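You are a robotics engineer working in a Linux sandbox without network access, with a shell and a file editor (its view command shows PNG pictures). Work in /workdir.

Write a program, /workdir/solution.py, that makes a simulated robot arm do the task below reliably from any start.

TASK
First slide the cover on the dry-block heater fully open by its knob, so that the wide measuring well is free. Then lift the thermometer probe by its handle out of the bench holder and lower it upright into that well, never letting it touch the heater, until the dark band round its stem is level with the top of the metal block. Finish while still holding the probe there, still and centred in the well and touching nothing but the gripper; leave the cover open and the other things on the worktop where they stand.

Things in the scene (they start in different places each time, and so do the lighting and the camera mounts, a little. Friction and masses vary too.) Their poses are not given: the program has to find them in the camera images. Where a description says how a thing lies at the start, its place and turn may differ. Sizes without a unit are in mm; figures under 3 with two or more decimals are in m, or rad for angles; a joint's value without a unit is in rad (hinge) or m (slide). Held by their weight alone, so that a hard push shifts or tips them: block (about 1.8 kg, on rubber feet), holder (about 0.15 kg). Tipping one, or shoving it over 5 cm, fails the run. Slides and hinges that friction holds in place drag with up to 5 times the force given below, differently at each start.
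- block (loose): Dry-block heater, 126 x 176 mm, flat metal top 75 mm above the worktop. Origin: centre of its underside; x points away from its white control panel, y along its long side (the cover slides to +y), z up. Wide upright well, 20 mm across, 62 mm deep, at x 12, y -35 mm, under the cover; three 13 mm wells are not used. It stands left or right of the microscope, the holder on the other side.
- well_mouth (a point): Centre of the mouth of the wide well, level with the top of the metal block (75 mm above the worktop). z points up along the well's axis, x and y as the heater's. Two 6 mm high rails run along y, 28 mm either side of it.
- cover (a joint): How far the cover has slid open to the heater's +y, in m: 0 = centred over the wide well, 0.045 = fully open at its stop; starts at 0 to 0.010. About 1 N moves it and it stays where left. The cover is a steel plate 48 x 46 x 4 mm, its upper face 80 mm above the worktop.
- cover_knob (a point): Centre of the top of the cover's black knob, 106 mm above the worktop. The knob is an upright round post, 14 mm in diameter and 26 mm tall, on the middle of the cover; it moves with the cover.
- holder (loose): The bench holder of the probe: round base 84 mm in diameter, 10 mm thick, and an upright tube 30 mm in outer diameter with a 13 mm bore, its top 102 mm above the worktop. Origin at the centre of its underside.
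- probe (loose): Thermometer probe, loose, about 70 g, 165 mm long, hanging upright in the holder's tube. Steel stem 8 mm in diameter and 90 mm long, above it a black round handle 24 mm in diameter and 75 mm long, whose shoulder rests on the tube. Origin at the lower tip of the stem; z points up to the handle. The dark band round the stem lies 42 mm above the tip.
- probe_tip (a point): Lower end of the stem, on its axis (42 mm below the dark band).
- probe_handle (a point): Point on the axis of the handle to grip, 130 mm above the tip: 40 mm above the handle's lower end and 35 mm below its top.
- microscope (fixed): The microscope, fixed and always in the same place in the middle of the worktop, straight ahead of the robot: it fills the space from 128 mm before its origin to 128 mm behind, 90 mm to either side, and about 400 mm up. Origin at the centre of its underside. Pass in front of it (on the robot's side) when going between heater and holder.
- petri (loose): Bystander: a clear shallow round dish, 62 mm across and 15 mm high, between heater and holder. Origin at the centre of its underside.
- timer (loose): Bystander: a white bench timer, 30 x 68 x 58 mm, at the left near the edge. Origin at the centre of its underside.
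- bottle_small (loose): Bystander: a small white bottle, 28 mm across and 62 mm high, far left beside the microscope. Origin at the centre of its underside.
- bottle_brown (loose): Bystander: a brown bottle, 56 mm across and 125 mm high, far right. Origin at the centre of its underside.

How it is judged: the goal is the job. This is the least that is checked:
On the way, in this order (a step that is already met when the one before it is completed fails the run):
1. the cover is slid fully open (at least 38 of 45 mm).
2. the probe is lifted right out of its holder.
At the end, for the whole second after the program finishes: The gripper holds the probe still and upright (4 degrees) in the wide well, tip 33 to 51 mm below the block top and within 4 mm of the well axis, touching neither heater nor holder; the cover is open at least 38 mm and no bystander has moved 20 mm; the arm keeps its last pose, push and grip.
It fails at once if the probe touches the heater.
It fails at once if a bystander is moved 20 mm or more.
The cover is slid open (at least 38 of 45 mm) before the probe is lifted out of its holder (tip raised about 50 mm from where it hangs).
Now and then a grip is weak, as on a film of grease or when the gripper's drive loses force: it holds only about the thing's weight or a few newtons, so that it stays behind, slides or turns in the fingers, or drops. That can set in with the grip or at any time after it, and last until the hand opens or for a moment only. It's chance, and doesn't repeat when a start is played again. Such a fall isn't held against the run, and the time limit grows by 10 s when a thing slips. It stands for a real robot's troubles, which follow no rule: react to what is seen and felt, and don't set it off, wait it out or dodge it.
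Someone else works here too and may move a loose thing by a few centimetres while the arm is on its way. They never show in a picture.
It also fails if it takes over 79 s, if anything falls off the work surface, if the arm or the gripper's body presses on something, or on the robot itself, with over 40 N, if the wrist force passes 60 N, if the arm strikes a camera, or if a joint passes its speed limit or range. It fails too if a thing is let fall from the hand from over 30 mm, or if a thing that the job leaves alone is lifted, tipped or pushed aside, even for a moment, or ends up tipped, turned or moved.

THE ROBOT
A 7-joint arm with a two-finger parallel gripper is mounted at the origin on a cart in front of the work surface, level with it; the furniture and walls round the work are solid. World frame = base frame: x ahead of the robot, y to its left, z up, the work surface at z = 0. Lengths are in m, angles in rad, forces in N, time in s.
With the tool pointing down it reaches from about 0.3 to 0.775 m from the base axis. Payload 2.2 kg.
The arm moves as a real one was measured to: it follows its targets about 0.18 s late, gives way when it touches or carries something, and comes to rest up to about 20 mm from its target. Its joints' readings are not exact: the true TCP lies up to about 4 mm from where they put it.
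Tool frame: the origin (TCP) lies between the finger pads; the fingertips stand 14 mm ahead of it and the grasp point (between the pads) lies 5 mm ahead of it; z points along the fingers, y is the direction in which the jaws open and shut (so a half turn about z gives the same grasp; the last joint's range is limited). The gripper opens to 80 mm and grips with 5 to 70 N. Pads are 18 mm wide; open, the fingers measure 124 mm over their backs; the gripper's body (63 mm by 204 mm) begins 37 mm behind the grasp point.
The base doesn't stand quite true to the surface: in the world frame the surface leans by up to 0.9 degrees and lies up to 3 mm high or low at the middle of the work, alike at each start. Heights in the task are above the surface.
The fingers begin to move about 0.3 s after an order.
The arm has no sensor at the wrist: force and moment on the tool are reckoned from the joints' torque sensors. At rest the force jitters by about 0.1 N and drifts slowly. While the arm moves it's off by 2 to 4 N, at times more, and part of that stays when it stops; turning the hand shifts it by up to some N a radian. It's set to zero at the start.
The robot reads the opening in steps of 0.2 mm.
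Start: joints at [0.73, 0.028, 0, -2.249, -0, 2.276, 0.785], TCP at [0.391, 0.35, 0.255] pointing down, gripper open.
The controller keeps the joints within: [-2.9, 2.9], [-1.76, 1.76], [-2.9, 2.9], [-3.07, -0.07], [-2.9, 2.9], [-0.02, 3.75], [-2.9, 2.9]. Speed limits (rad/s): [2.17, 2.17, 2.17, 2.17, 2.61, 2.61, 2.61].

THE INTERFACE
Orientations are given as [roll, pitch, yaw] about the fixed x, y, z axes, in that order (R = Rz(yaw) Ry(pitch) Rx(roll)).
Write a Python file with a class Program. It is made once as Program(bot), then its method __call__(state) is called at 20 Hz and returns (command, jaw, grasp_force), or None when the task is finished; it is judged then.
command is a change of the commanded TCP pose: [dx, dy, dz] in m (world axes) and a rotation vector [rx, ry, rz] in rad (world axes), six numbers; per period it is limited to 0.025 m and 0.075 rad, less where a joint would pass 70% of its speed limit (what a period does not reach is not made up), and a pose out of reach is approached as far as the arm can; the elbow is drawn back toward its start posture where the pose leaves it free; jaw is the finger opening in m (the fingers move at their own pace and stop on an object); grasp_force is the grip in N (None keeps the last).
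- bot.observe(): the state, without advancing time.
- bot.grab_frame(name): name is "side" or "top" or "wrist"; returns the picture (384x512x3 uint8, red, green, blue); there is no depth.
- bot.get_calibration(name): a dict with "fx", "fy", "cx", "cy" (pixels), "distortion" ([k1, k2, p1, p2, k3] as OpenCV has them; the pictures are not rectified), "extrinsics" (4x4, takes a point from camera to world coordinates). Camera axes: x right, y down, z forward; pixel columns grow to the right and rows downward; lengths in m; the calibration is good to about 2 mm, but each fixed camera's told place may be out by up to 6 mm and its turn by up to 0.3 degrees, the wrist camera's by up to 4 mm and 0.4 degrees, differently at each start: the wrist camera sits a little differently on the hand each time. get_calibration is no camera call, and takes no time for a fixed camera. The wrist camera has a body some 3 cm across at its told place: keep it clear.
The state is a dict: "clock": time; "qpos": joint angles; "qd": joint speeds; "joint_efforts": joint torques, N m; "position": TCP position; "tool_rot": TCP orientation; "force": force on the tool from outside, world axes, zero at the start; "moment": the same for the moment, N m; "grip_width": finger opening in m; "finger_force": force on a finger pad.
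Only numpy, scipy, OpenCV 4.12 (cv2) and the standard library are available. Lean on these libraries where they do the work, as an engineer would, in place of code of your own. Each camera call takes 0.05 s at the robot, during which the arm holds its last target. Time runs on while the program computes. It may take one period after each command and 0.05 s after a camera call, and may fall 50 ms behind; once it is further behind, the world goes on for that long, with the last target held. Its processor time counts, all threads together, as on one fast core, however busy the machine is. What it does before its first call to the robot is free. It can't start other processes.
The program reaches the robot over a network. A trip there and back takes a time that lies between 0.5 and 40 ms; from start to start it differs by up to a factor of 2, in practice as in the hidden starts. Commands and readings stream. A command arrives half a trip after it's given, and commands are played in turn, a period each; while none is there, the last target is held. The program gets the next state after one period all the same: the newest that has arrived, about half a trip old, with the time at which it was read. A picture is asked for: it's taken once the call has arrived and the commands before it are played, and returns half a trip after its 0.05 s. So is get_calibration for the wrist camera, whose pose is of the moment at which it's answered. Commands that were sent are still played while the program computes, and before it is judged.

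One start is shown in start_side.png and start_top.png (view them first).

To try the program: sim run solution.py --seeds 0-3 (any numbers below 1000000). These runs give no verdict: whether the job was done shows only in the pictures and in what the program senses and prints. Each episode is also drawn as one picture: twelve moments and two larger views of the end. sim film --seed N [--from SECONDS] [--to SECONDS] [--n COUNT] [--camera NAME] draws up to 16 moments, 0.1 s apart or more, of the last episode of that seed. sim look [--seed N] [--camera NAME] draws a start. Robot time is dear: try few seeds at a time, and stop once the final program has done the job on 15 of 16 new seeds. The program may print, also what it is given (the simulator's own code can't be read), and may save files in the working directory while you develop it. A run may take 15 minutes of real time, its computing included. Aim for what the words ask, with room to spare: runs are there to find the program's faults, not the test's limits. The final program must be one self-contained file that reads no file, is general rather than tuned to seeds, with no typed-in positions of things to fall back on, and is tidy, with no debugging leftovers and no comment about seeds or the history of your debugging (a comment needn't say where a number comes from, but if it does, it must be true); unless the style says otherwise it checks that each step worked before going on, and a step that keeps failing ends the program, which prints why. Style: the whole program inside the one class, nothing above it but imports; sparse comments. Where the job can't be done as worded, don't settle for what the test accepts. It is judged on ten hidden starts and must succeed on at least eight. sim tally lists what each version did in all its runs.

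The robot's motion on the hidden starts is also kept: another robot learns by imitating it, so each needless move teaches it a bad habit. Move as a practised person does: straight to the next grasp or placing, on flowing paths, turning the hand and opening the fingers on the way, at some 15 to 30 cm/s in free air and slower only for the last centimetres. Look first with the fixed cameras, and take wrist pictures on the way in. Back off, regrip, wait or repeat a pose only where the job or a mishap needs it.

View /workdir/start_side.png

View /workdir/start_top.png

```bash
cd /workdir; ls -la; sim --help; sim run --help; sim look --help; sim film --help; nproc; python3 -c "import cv2,scipy,numpy;print(cv2.__version__,scipy.__version__,numpy.__version__)"; python3 -c "import matplotlib"
```

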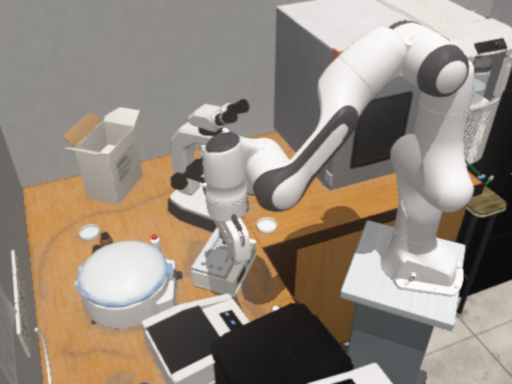

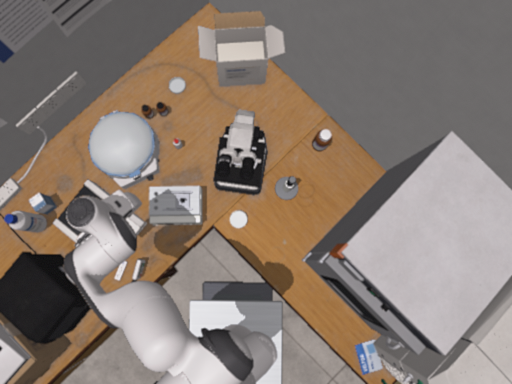

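```text
total 508
drwxr-xr-x  3 agent agent   4096 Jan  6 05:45 .
drwxr-xr-x 23 root  root    4096 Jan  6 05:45 ..
drwxr-xr-x  2 agent agent   4096 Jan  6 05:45 pics
-rw-r--r--  1 agent agent 252435 Jan  1  1970 start_side.png
-rw-r--r--  1 agent agent 253783 Jan  1  1970 start_top.png
usage: sim [-h] {run,look,film,tally} ...

positional arguments:
  {run,look,film,tally}

options:
  -h, --help            show this help message and exit
usage: sim run [-h] [--seeds SEEDS] [--film] program

positional arguments:
  program

options:
  -h, --help     show this help message and exit
  --seeds SEEDS
  --film
usage: sim look [-h] [--seed SEED] [--camera CAMERA]

options:
  -h, --help       show this help message and exit
  --seed SEED
  --camera CAMERA
usage: sim film [-h] [--seed SEED] [--from START] [--to STOP] [--n N]
                [--camera CAMERA]

options:
  -h, --help       show this help message and exit
  --seed SEED
  --from START
  --to STOP
  --n N
  --camera CAMERA
4
4.12.0 1.16.1 2.3.5
Traceback (most recent call last):
  File "<string>", line 1, in <module>
    import matplotlib
ModuleNotFoundError: No module named 'matplotlib'
```

```bash
cd /workdir; for s in 0 1 2; do sim look --seed $s; done; sim look --seed 0 --camera wrist; ls -la pics; sim tally
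```

```text
picture: /workdir/pics/look_1.png
picture: /workdir/pics/look_2.png
picture: /workdir/pics/look_3.png
picture: /workdir/pics/look_4.png
total 1020
drwxr-xr-x 2 agent agent   4096 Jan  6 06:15 .
drwxr-xr-x 3 agent agent   4096 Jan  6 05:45 ..
-rw-r--r-- 1 agent agent 258374 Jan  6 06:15 look_1.png
-rw-r--r-- 1 agent agent 257709 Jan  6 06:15 look_2.png
-rw-r--r-- 1 agent agent 260462 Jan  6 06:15 look_3.png
-rw-r--r-- 1 agent agent 252328 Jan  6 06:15 look_4.png
no runs yet
```

```bash
cd /workdir; python3 -c "
import cv2,numpy as np
I=[cv2.imread(f'pics/look_{i}.png') for i in range(1,5)]
print([i.shape for i in I])
cv2.imwrite('m.png',cv2.resize(np.vstack([np.hstack(I[:2]),np.hstack(I[2:])]),None,fx=1.5,fy=1.5,interpolation=cv2.INTER_CUBIC))"
```

View /workdir/m.png

```text
[(384, 512, 3), (384, 512, 3), (384, 512, 3), (384, 512, 3)]
```

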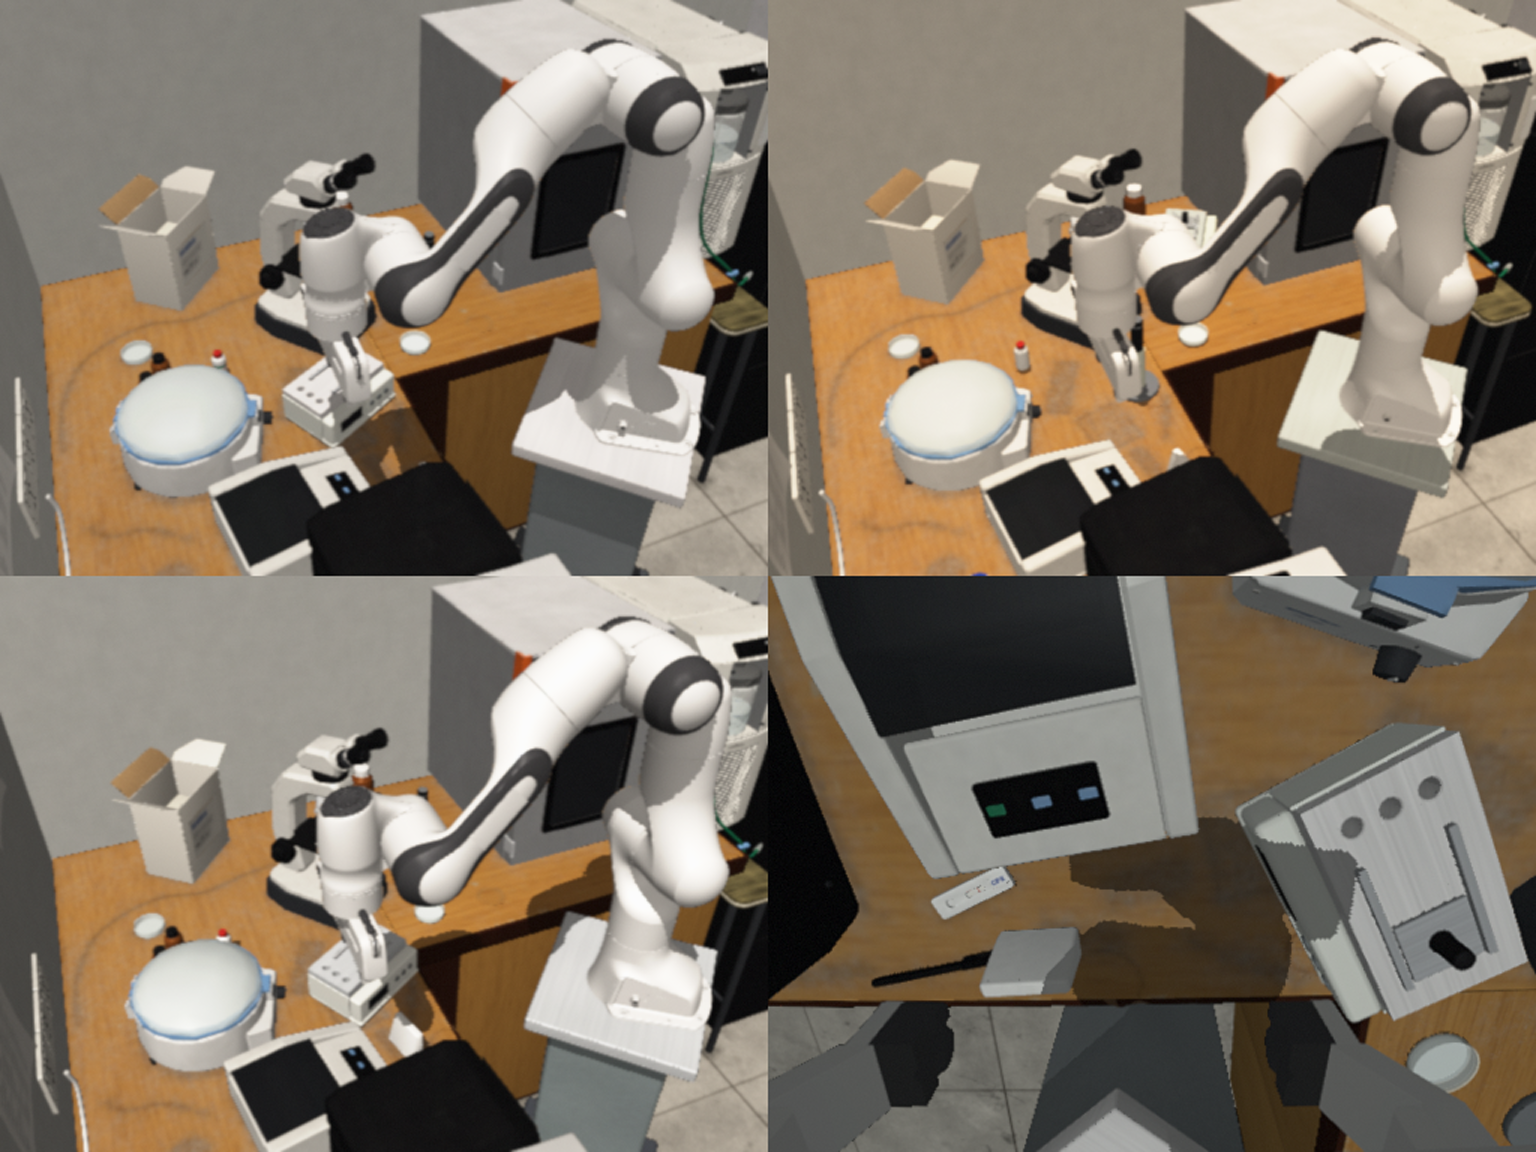

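```bash
cd /workdir; mkdir -p d; cat > grab.py <<'E'
import numpy as np, pickle, time, os
class Program:
    def __init__(s,bot):
        s.b=bot
    def __call__(s,st):
        D={'st':st}
        for n in('top','side','wrist'):
            D[n]=(s.b.grab_frame(n),s.b.get_calibration(n))
        np.set_printoptions(precision=4,suppress=True)
        print(st); print({n:D[n][1] for n in('top','side','wrist')})
        f='d/g_%d.pkl'%time.time_ns(); print(f)
        pickle.dump(D,open(f,'wb'))
        return None
E
sim run grab.py --seeds 0-1; ls d
mkdir -p tops; for s in $(seq 0 23); do p=$(sim look --seed $s --camera top | cut -d' ' -f2); mv $p tops/$s.png; done
python3 -c "
import cv2,numpy as np
I=[cv2.resize(cv2.imread(f'tops/{i}.png')[110:280,110:360],None,fx=2,fy=2,interpolation=cv2.INTER_CUBIC) for i in range(24)]
cv2.imwrite('m.png',np.vstack([np.hstack(I[i:i+4]) for i in range(0,24,4)]))"
```

View /workdir/m.png

```text
seed 0: ran (1.56 s)
  peaks (forces smoothed over 0.04 s; joint_speed as a share of its limit): {'wrist_N': 0.03, 'joint_speed': 0.0}
  printed:
    {'clock': 0.0, 'qpos': array([ 0.7299,  0.0319,  0.0001, -2.2495,  0.    ,  2.2766,  0.7854]), 'qd': array([-0.0024, -0.0007, -0.0022, -0.0003,  0.0006,  0.0038,  0.0004]), 'joint_efforts': array([ -0.1432, -29.9281,  -0.1065,  21.4407,   0.4767,   2.4391,
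             0.029 ]), 'position': array([0.3908, 0.3497, 0.2522]), 'tool_rot': array([-3.1416,  0.0048,  0.73  ]), 'force': array([0., 0., 0.]), 'moment': array([-0.0024, -0.0016, -0.0037]), 'finger_force': 0.0, 'grip_width': 0.08058499999999999}
    {'top': {'fx': 407.9716493516846, 'fy': 407.9716493516846, 'cx': 249.5167490086855, 'cy': 191.28069654423172, 'distortion': array([-0.1069,  0.    ,  0.    ,  0.    ,  0.    ]), 'extrinsics': array([[ 0.0026, -0.9893,  0.1457,  0.3246],
           [-1.    , -0.0023,  0.0023, -0.0113],
           [-0.0019, -0.1457, -0.9893,  1.4096],
           [ 0.    ,  0.    ,  0.    ,  1.    ]])}, 'side': {'fx': 523.1595995424075, 'fy': 523.1595995424075, 'cx': 253.0338109204109, 'cy': 190.5033825654493, 'distortion': array([0.0072, 0.    , 0.    , 0.    , 0.    ]), 'extrinsics': array([[-0.9137, -0.2421,  0.3264, -0.0292],
           [-0.4063,  0.5654, -0.7178,  1.117 ],
           [-0.0108, -0.7885, -0.615 ,  1.0947],
           [ 0.    ,  0.    ,  0.    ,  1.    ]])}, 'wrist': {'fx': 293.2304812879476, 'fy': 293.2304812879476, 'cx': 252.0690255415346, 'cy': 192.5699462818944, 'distortion': array([-0.0357,  0.    ,  0.    ,  0.    ,  0.    ]), 'extrinsics': array([[ 0.6672, -0.7001, -0.2546,  0.4518],
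           [-0.7449, -0.6266, -0.229 ,  0.3898],
           [ 0.0008,  0.3425, -0.9395,  0.3308],
           [ 0.    ,  0.    ,  0.    ,  1.    ]])}}
    d/g_1799216453661574306.pkl
seed 1: ran (1.61 s)
  peaks (forces smoothed over 0.04 s; joint_speed as a share of its limit): {'wrist_N': 0.03, 'joint_speed': 0.0}
  printed:
    {'clock': 0.0, 'qpos': array([ 0.7299,  0.0319,  0.0001, -2.2495,  0.    ,  2.2766,  0.7854]), 'qd': array([-0.002 ,  0.0002,  0.0023,  0.0017,  0.0009,  0.002 ,  0.0011]), 'joint_efforts': array([ -0.1426, -29.9239,  -0.1045,  21.4457,   0.4804,   2.4407,
             0.029 ]), 'position': array([0.3908, 0.3497, 0.2522]), 'tool_rot': array([-3.1416,  0.0048,  0.73  ]), 'force': array([0., 0., 0.]), 'moment': array([ 0.0036, -0.0083,  0.0024]), 'finger_force': 0.0, 'grip_width': 0.08058499999999999}
    {'top': {'fx': 407.9716493516846, 'fy': 407.9716493516846, 'cx': 249.5167490086855, 'cy': 191.28069654423172, 'distortion': array([-0.1069,  0.    ,  0.    ,  0.    ,  0.    ]), 'extrinsics': array([[-0.0192, -0.9924,  0.1214,  0.3244],
           [-0.9998,  0.019 , -0.0026, -0.022 ],
           [ 0.0003, -0.1214, -0.9926,  1.405 ],
           [ 0.    ,  0.    ,  0.    ,  1.    ]])}, 'side': {'fx': 523.1595995424075, 'fy': 523.1595995424075, 'cx': 253.0338109204109, 'cy': 190.5033825654493, 'distortion': array([0.0072, 0.    , 0.    , 0.    , 0.    ]), 'extrinsics': array([[-0.9196, -0.2421,  0.3093, -0.0116],
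           [-0.3928,  0.5768, -0.7163,  1.1219],
           [-0.005 , -0.7802, -0.6255,  1.1178],
           [ 0.    ,  0.    ,  0.    ,  1.    ]])}, 'wrist': {'fx': 293.2304812879476, 'fy': 293.2304812879476, 'cx': 252.0690255415346, 'cy': 192.5699462818944, 'distortion': array([-0.0357,  0.    ,  0.    ,  0.    ,  0.    ]), 'extrinsics': array([[ 0.6672, -0.7001, -0.2546,  0.4518],
           [-0.7449, -0.6266, -0.229 ,  0.3898],
           [ 0.0008,  0.3425, -0.9395,  0.3308],
           [ 0.    ,  0.    ,  0.    ,  1.    ]])}}
    d/g_1799216453635841337.pkl
2 run
g_1799216453635841337.pkl
g_1799216453661574306.pkl
```

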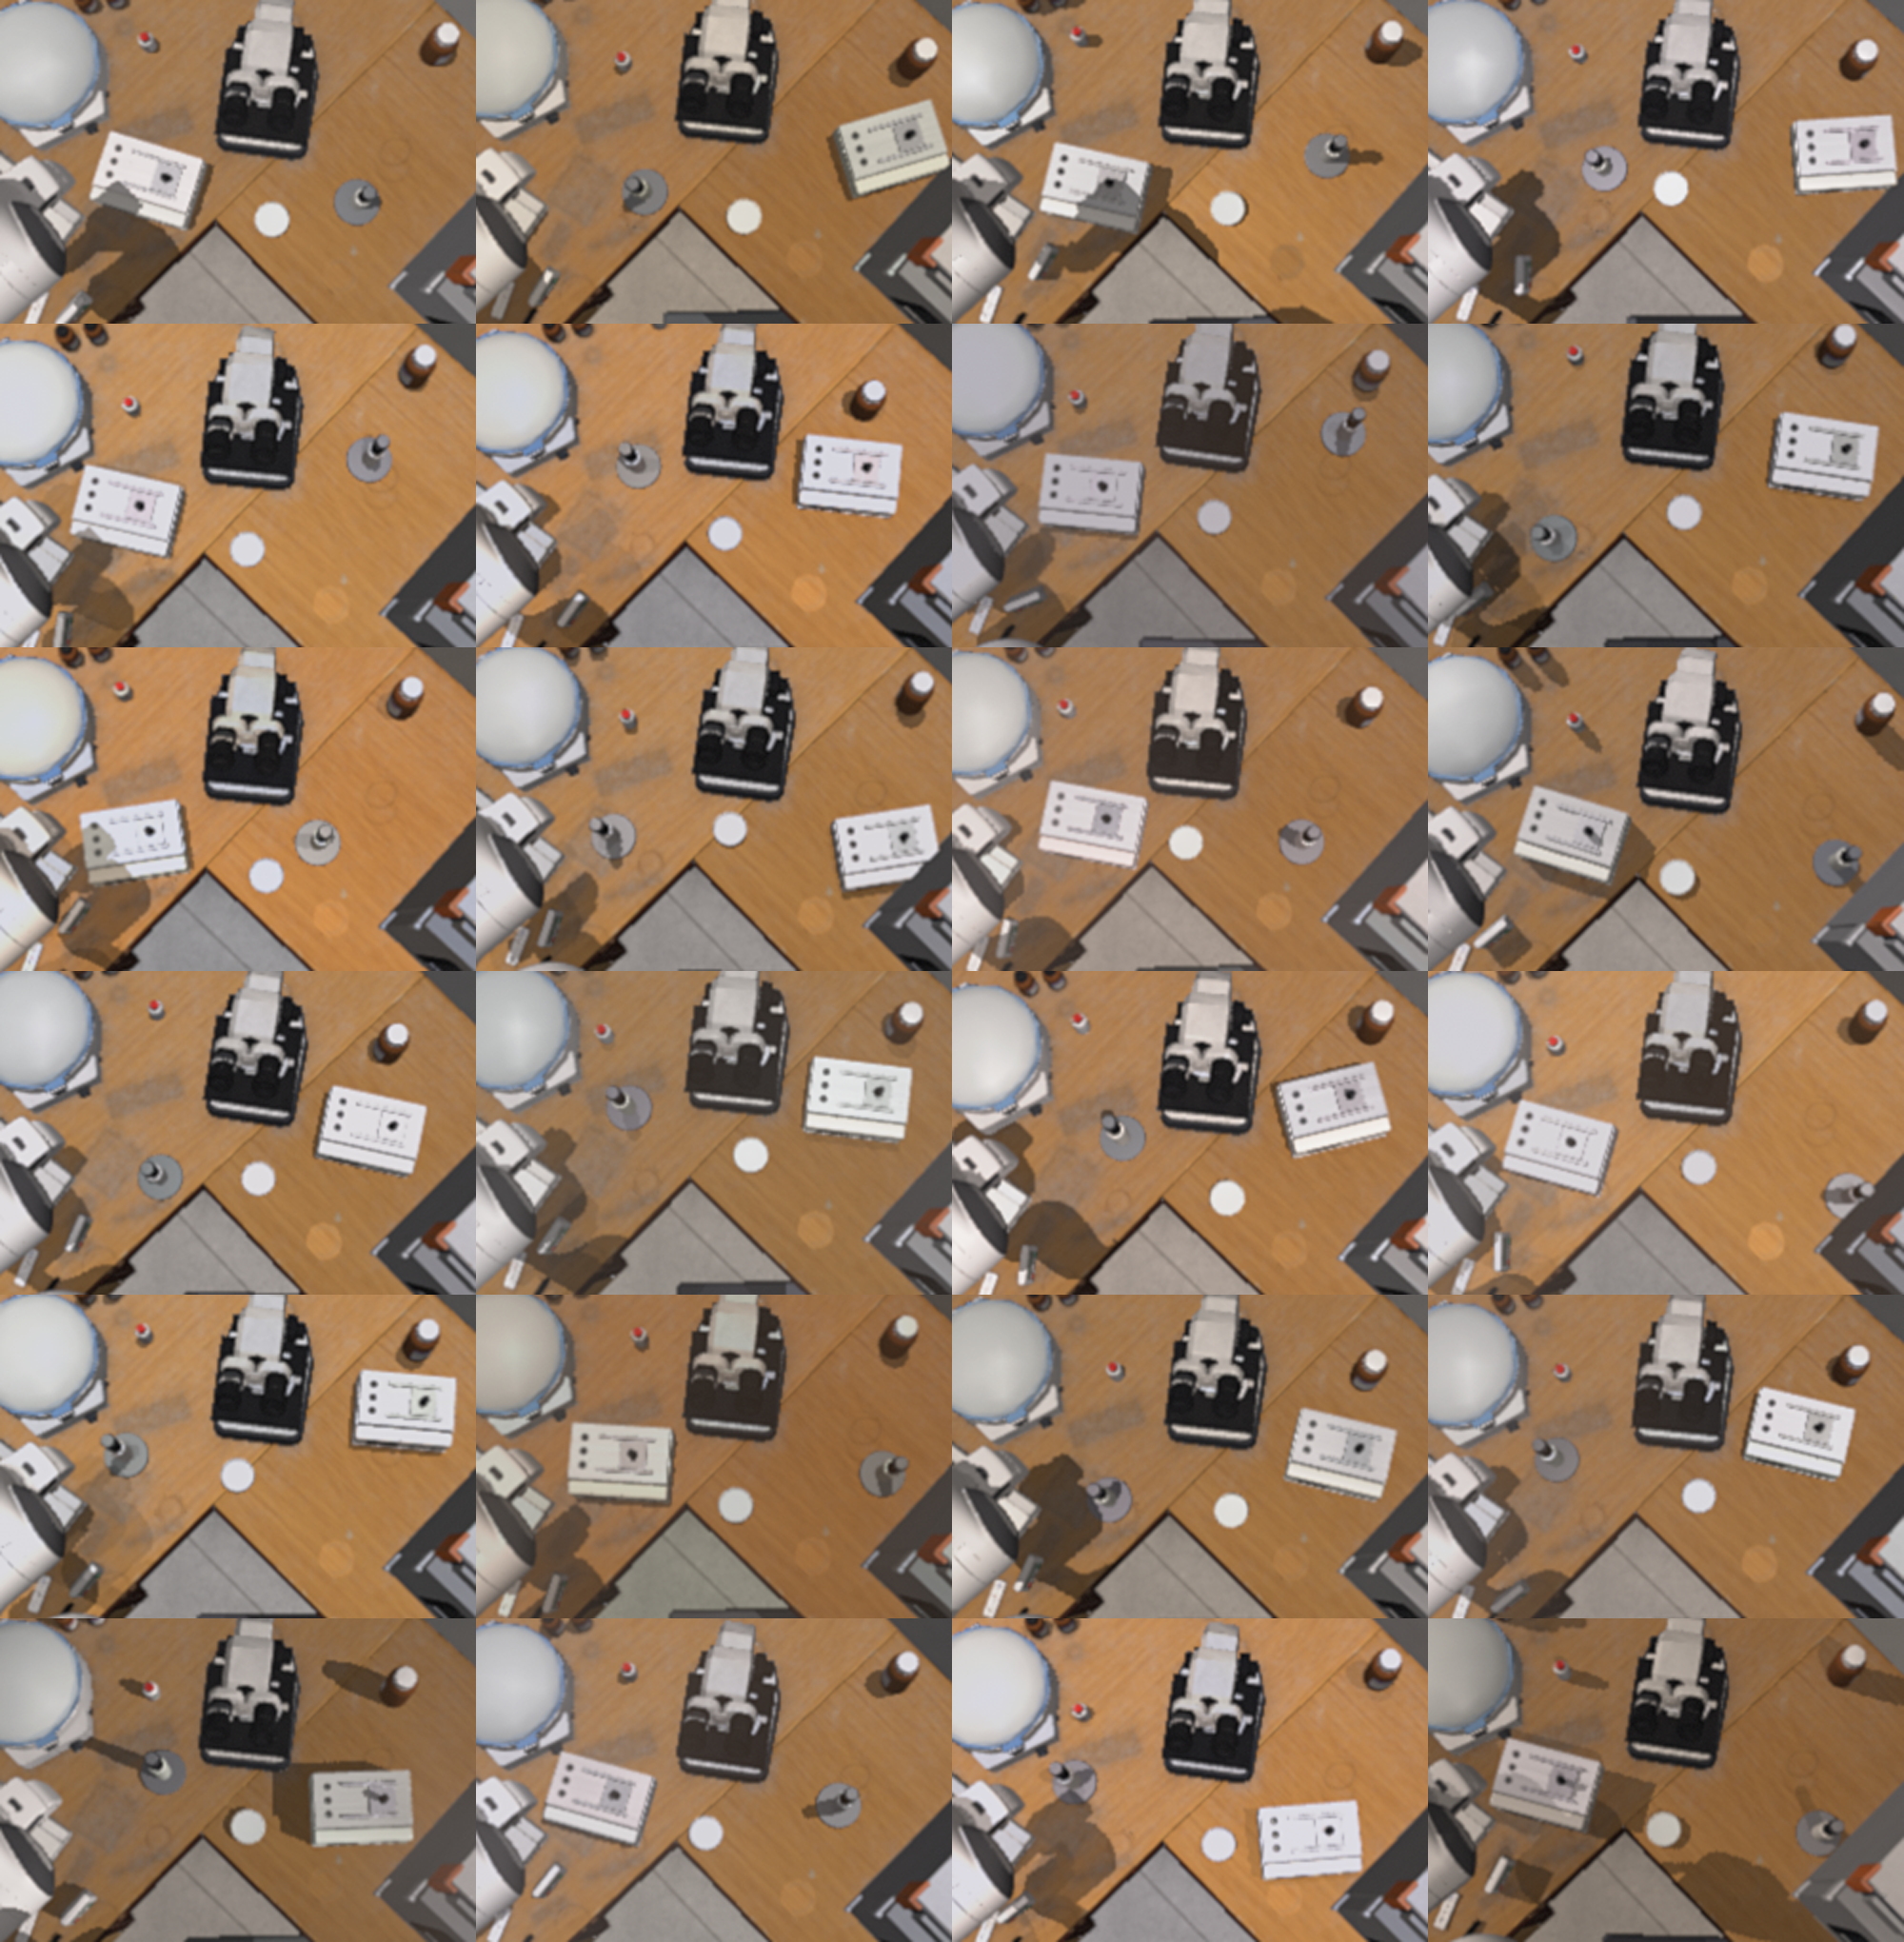

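```bash
cd /workdir; cat > u.py <<'E'
import cv2,numpy as np,pickle,glob
from scipy.spatial.transform import Rotation as Ro
np.set_printoptions(precision=4,suppress=True,linewidth=170)
def proj(c,P):
    T=c['extrinsics'];p=(np.asarray(P,float)-T[:3,3])@T[:3,:3];x=p[...,:2]/p[...,2:]
    x=x*(1+c['distortion'][0]*(x**2).sum(-1,keepdims=True));return x*[c['fx'],c['fy']]+[c['cx'],c['cy']]
def ray(c,uv):
    K=np.array([[c['fx'],0,c['cx']],[0,c['fy'],c['cy']],[0,0,1]])
    x=cv2.undistortPoints(np.array(uv,float).reshape(-1,1,2),K,c['distortion']).reshape(-1,2)
    return np.c_[x,np.ones(len(x))]@c['extrinsics'][:3,:3].T
def hit(c,uv,z):
    r=ray(c,uv);o=c['extrinsics'][:3,3];return o+r*((z-o[2])/r[:,2:])
def rect(im,c,z,x0,x1,y0,y1,s):
    X,Y=np.meshgrid(np.arange(x1,x0,-s),np.arange(y1,y0,-s),indexing='ij')
    m=proj(c,np.dstack([X,Y,X*0+z])).astype('f4');return cv2.remap(im,m,None,cv2.INTER_CUBIC)
def tri(obs):
    A=0;b=0
    for c,uv in obs:
        r=ray(c,uv)[0];r/=np.linalg.norm(r);M=np.eye(3)-np.outer(r,r);A=A+M;b=b+M@c['extrinsics'][:3,3]
    return np.linalg.solve(A,b)
E
python3 -c "
from u import *
D=pickle.load(open('d/g_1799216453661574306.pkl','rb'))
im,c=D['top']
r=rect(im,c,0,0,.9,-.7,.7,.00125)[...,::-1].copy()
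for x in np.arange(0,.9,.1): cv2.line(r,(0,int((.9-x)*800)),(2000,int((.9-x)*800)),(0,255,0),1);cv2.putText(r,'%.1f'%x,(0,int((.9-x)*800)),0,.5,(0,255,255))
for y in np.arange(-.7,.7,.1): cv2.line(r,(int((.7-y)*800),0),(int((.7-y)*800),2000),(0,255,0),1);cv2.putText(r,'%.1f'%y,(int((.7-y)*800),15),0,.5,(0,255,255))
cv2.imwrite('m.png',r)
cv2.imwrite('m2.png',cv2.resize(np.hstack([D['top'][0],D['side'][0]])[...,::-1],None,fx=2,fy=2,interpolation=cv2.INTER_CUBIC))
st=D['st'];T=np.eye(4);T[:3,:3]=Ro.from_euler('xyz',st['tool_rot']).as_matrix();T[:3,3]=st['position']
print(np.linalg.inv(T)@D['wrist'][1]['extrinsics'])
"
```

View /workdir/m.png

View /workdir/m2.png

```text
[[ 0.0004 -0.9412 -0.3379  0.0718]
 [ 1.      0.0001  0.0009  0.0108]
 [-0.0008 -0.3379  0.9412 -0.0789]
 [ 0.      0.      0.      1.    ]]
```

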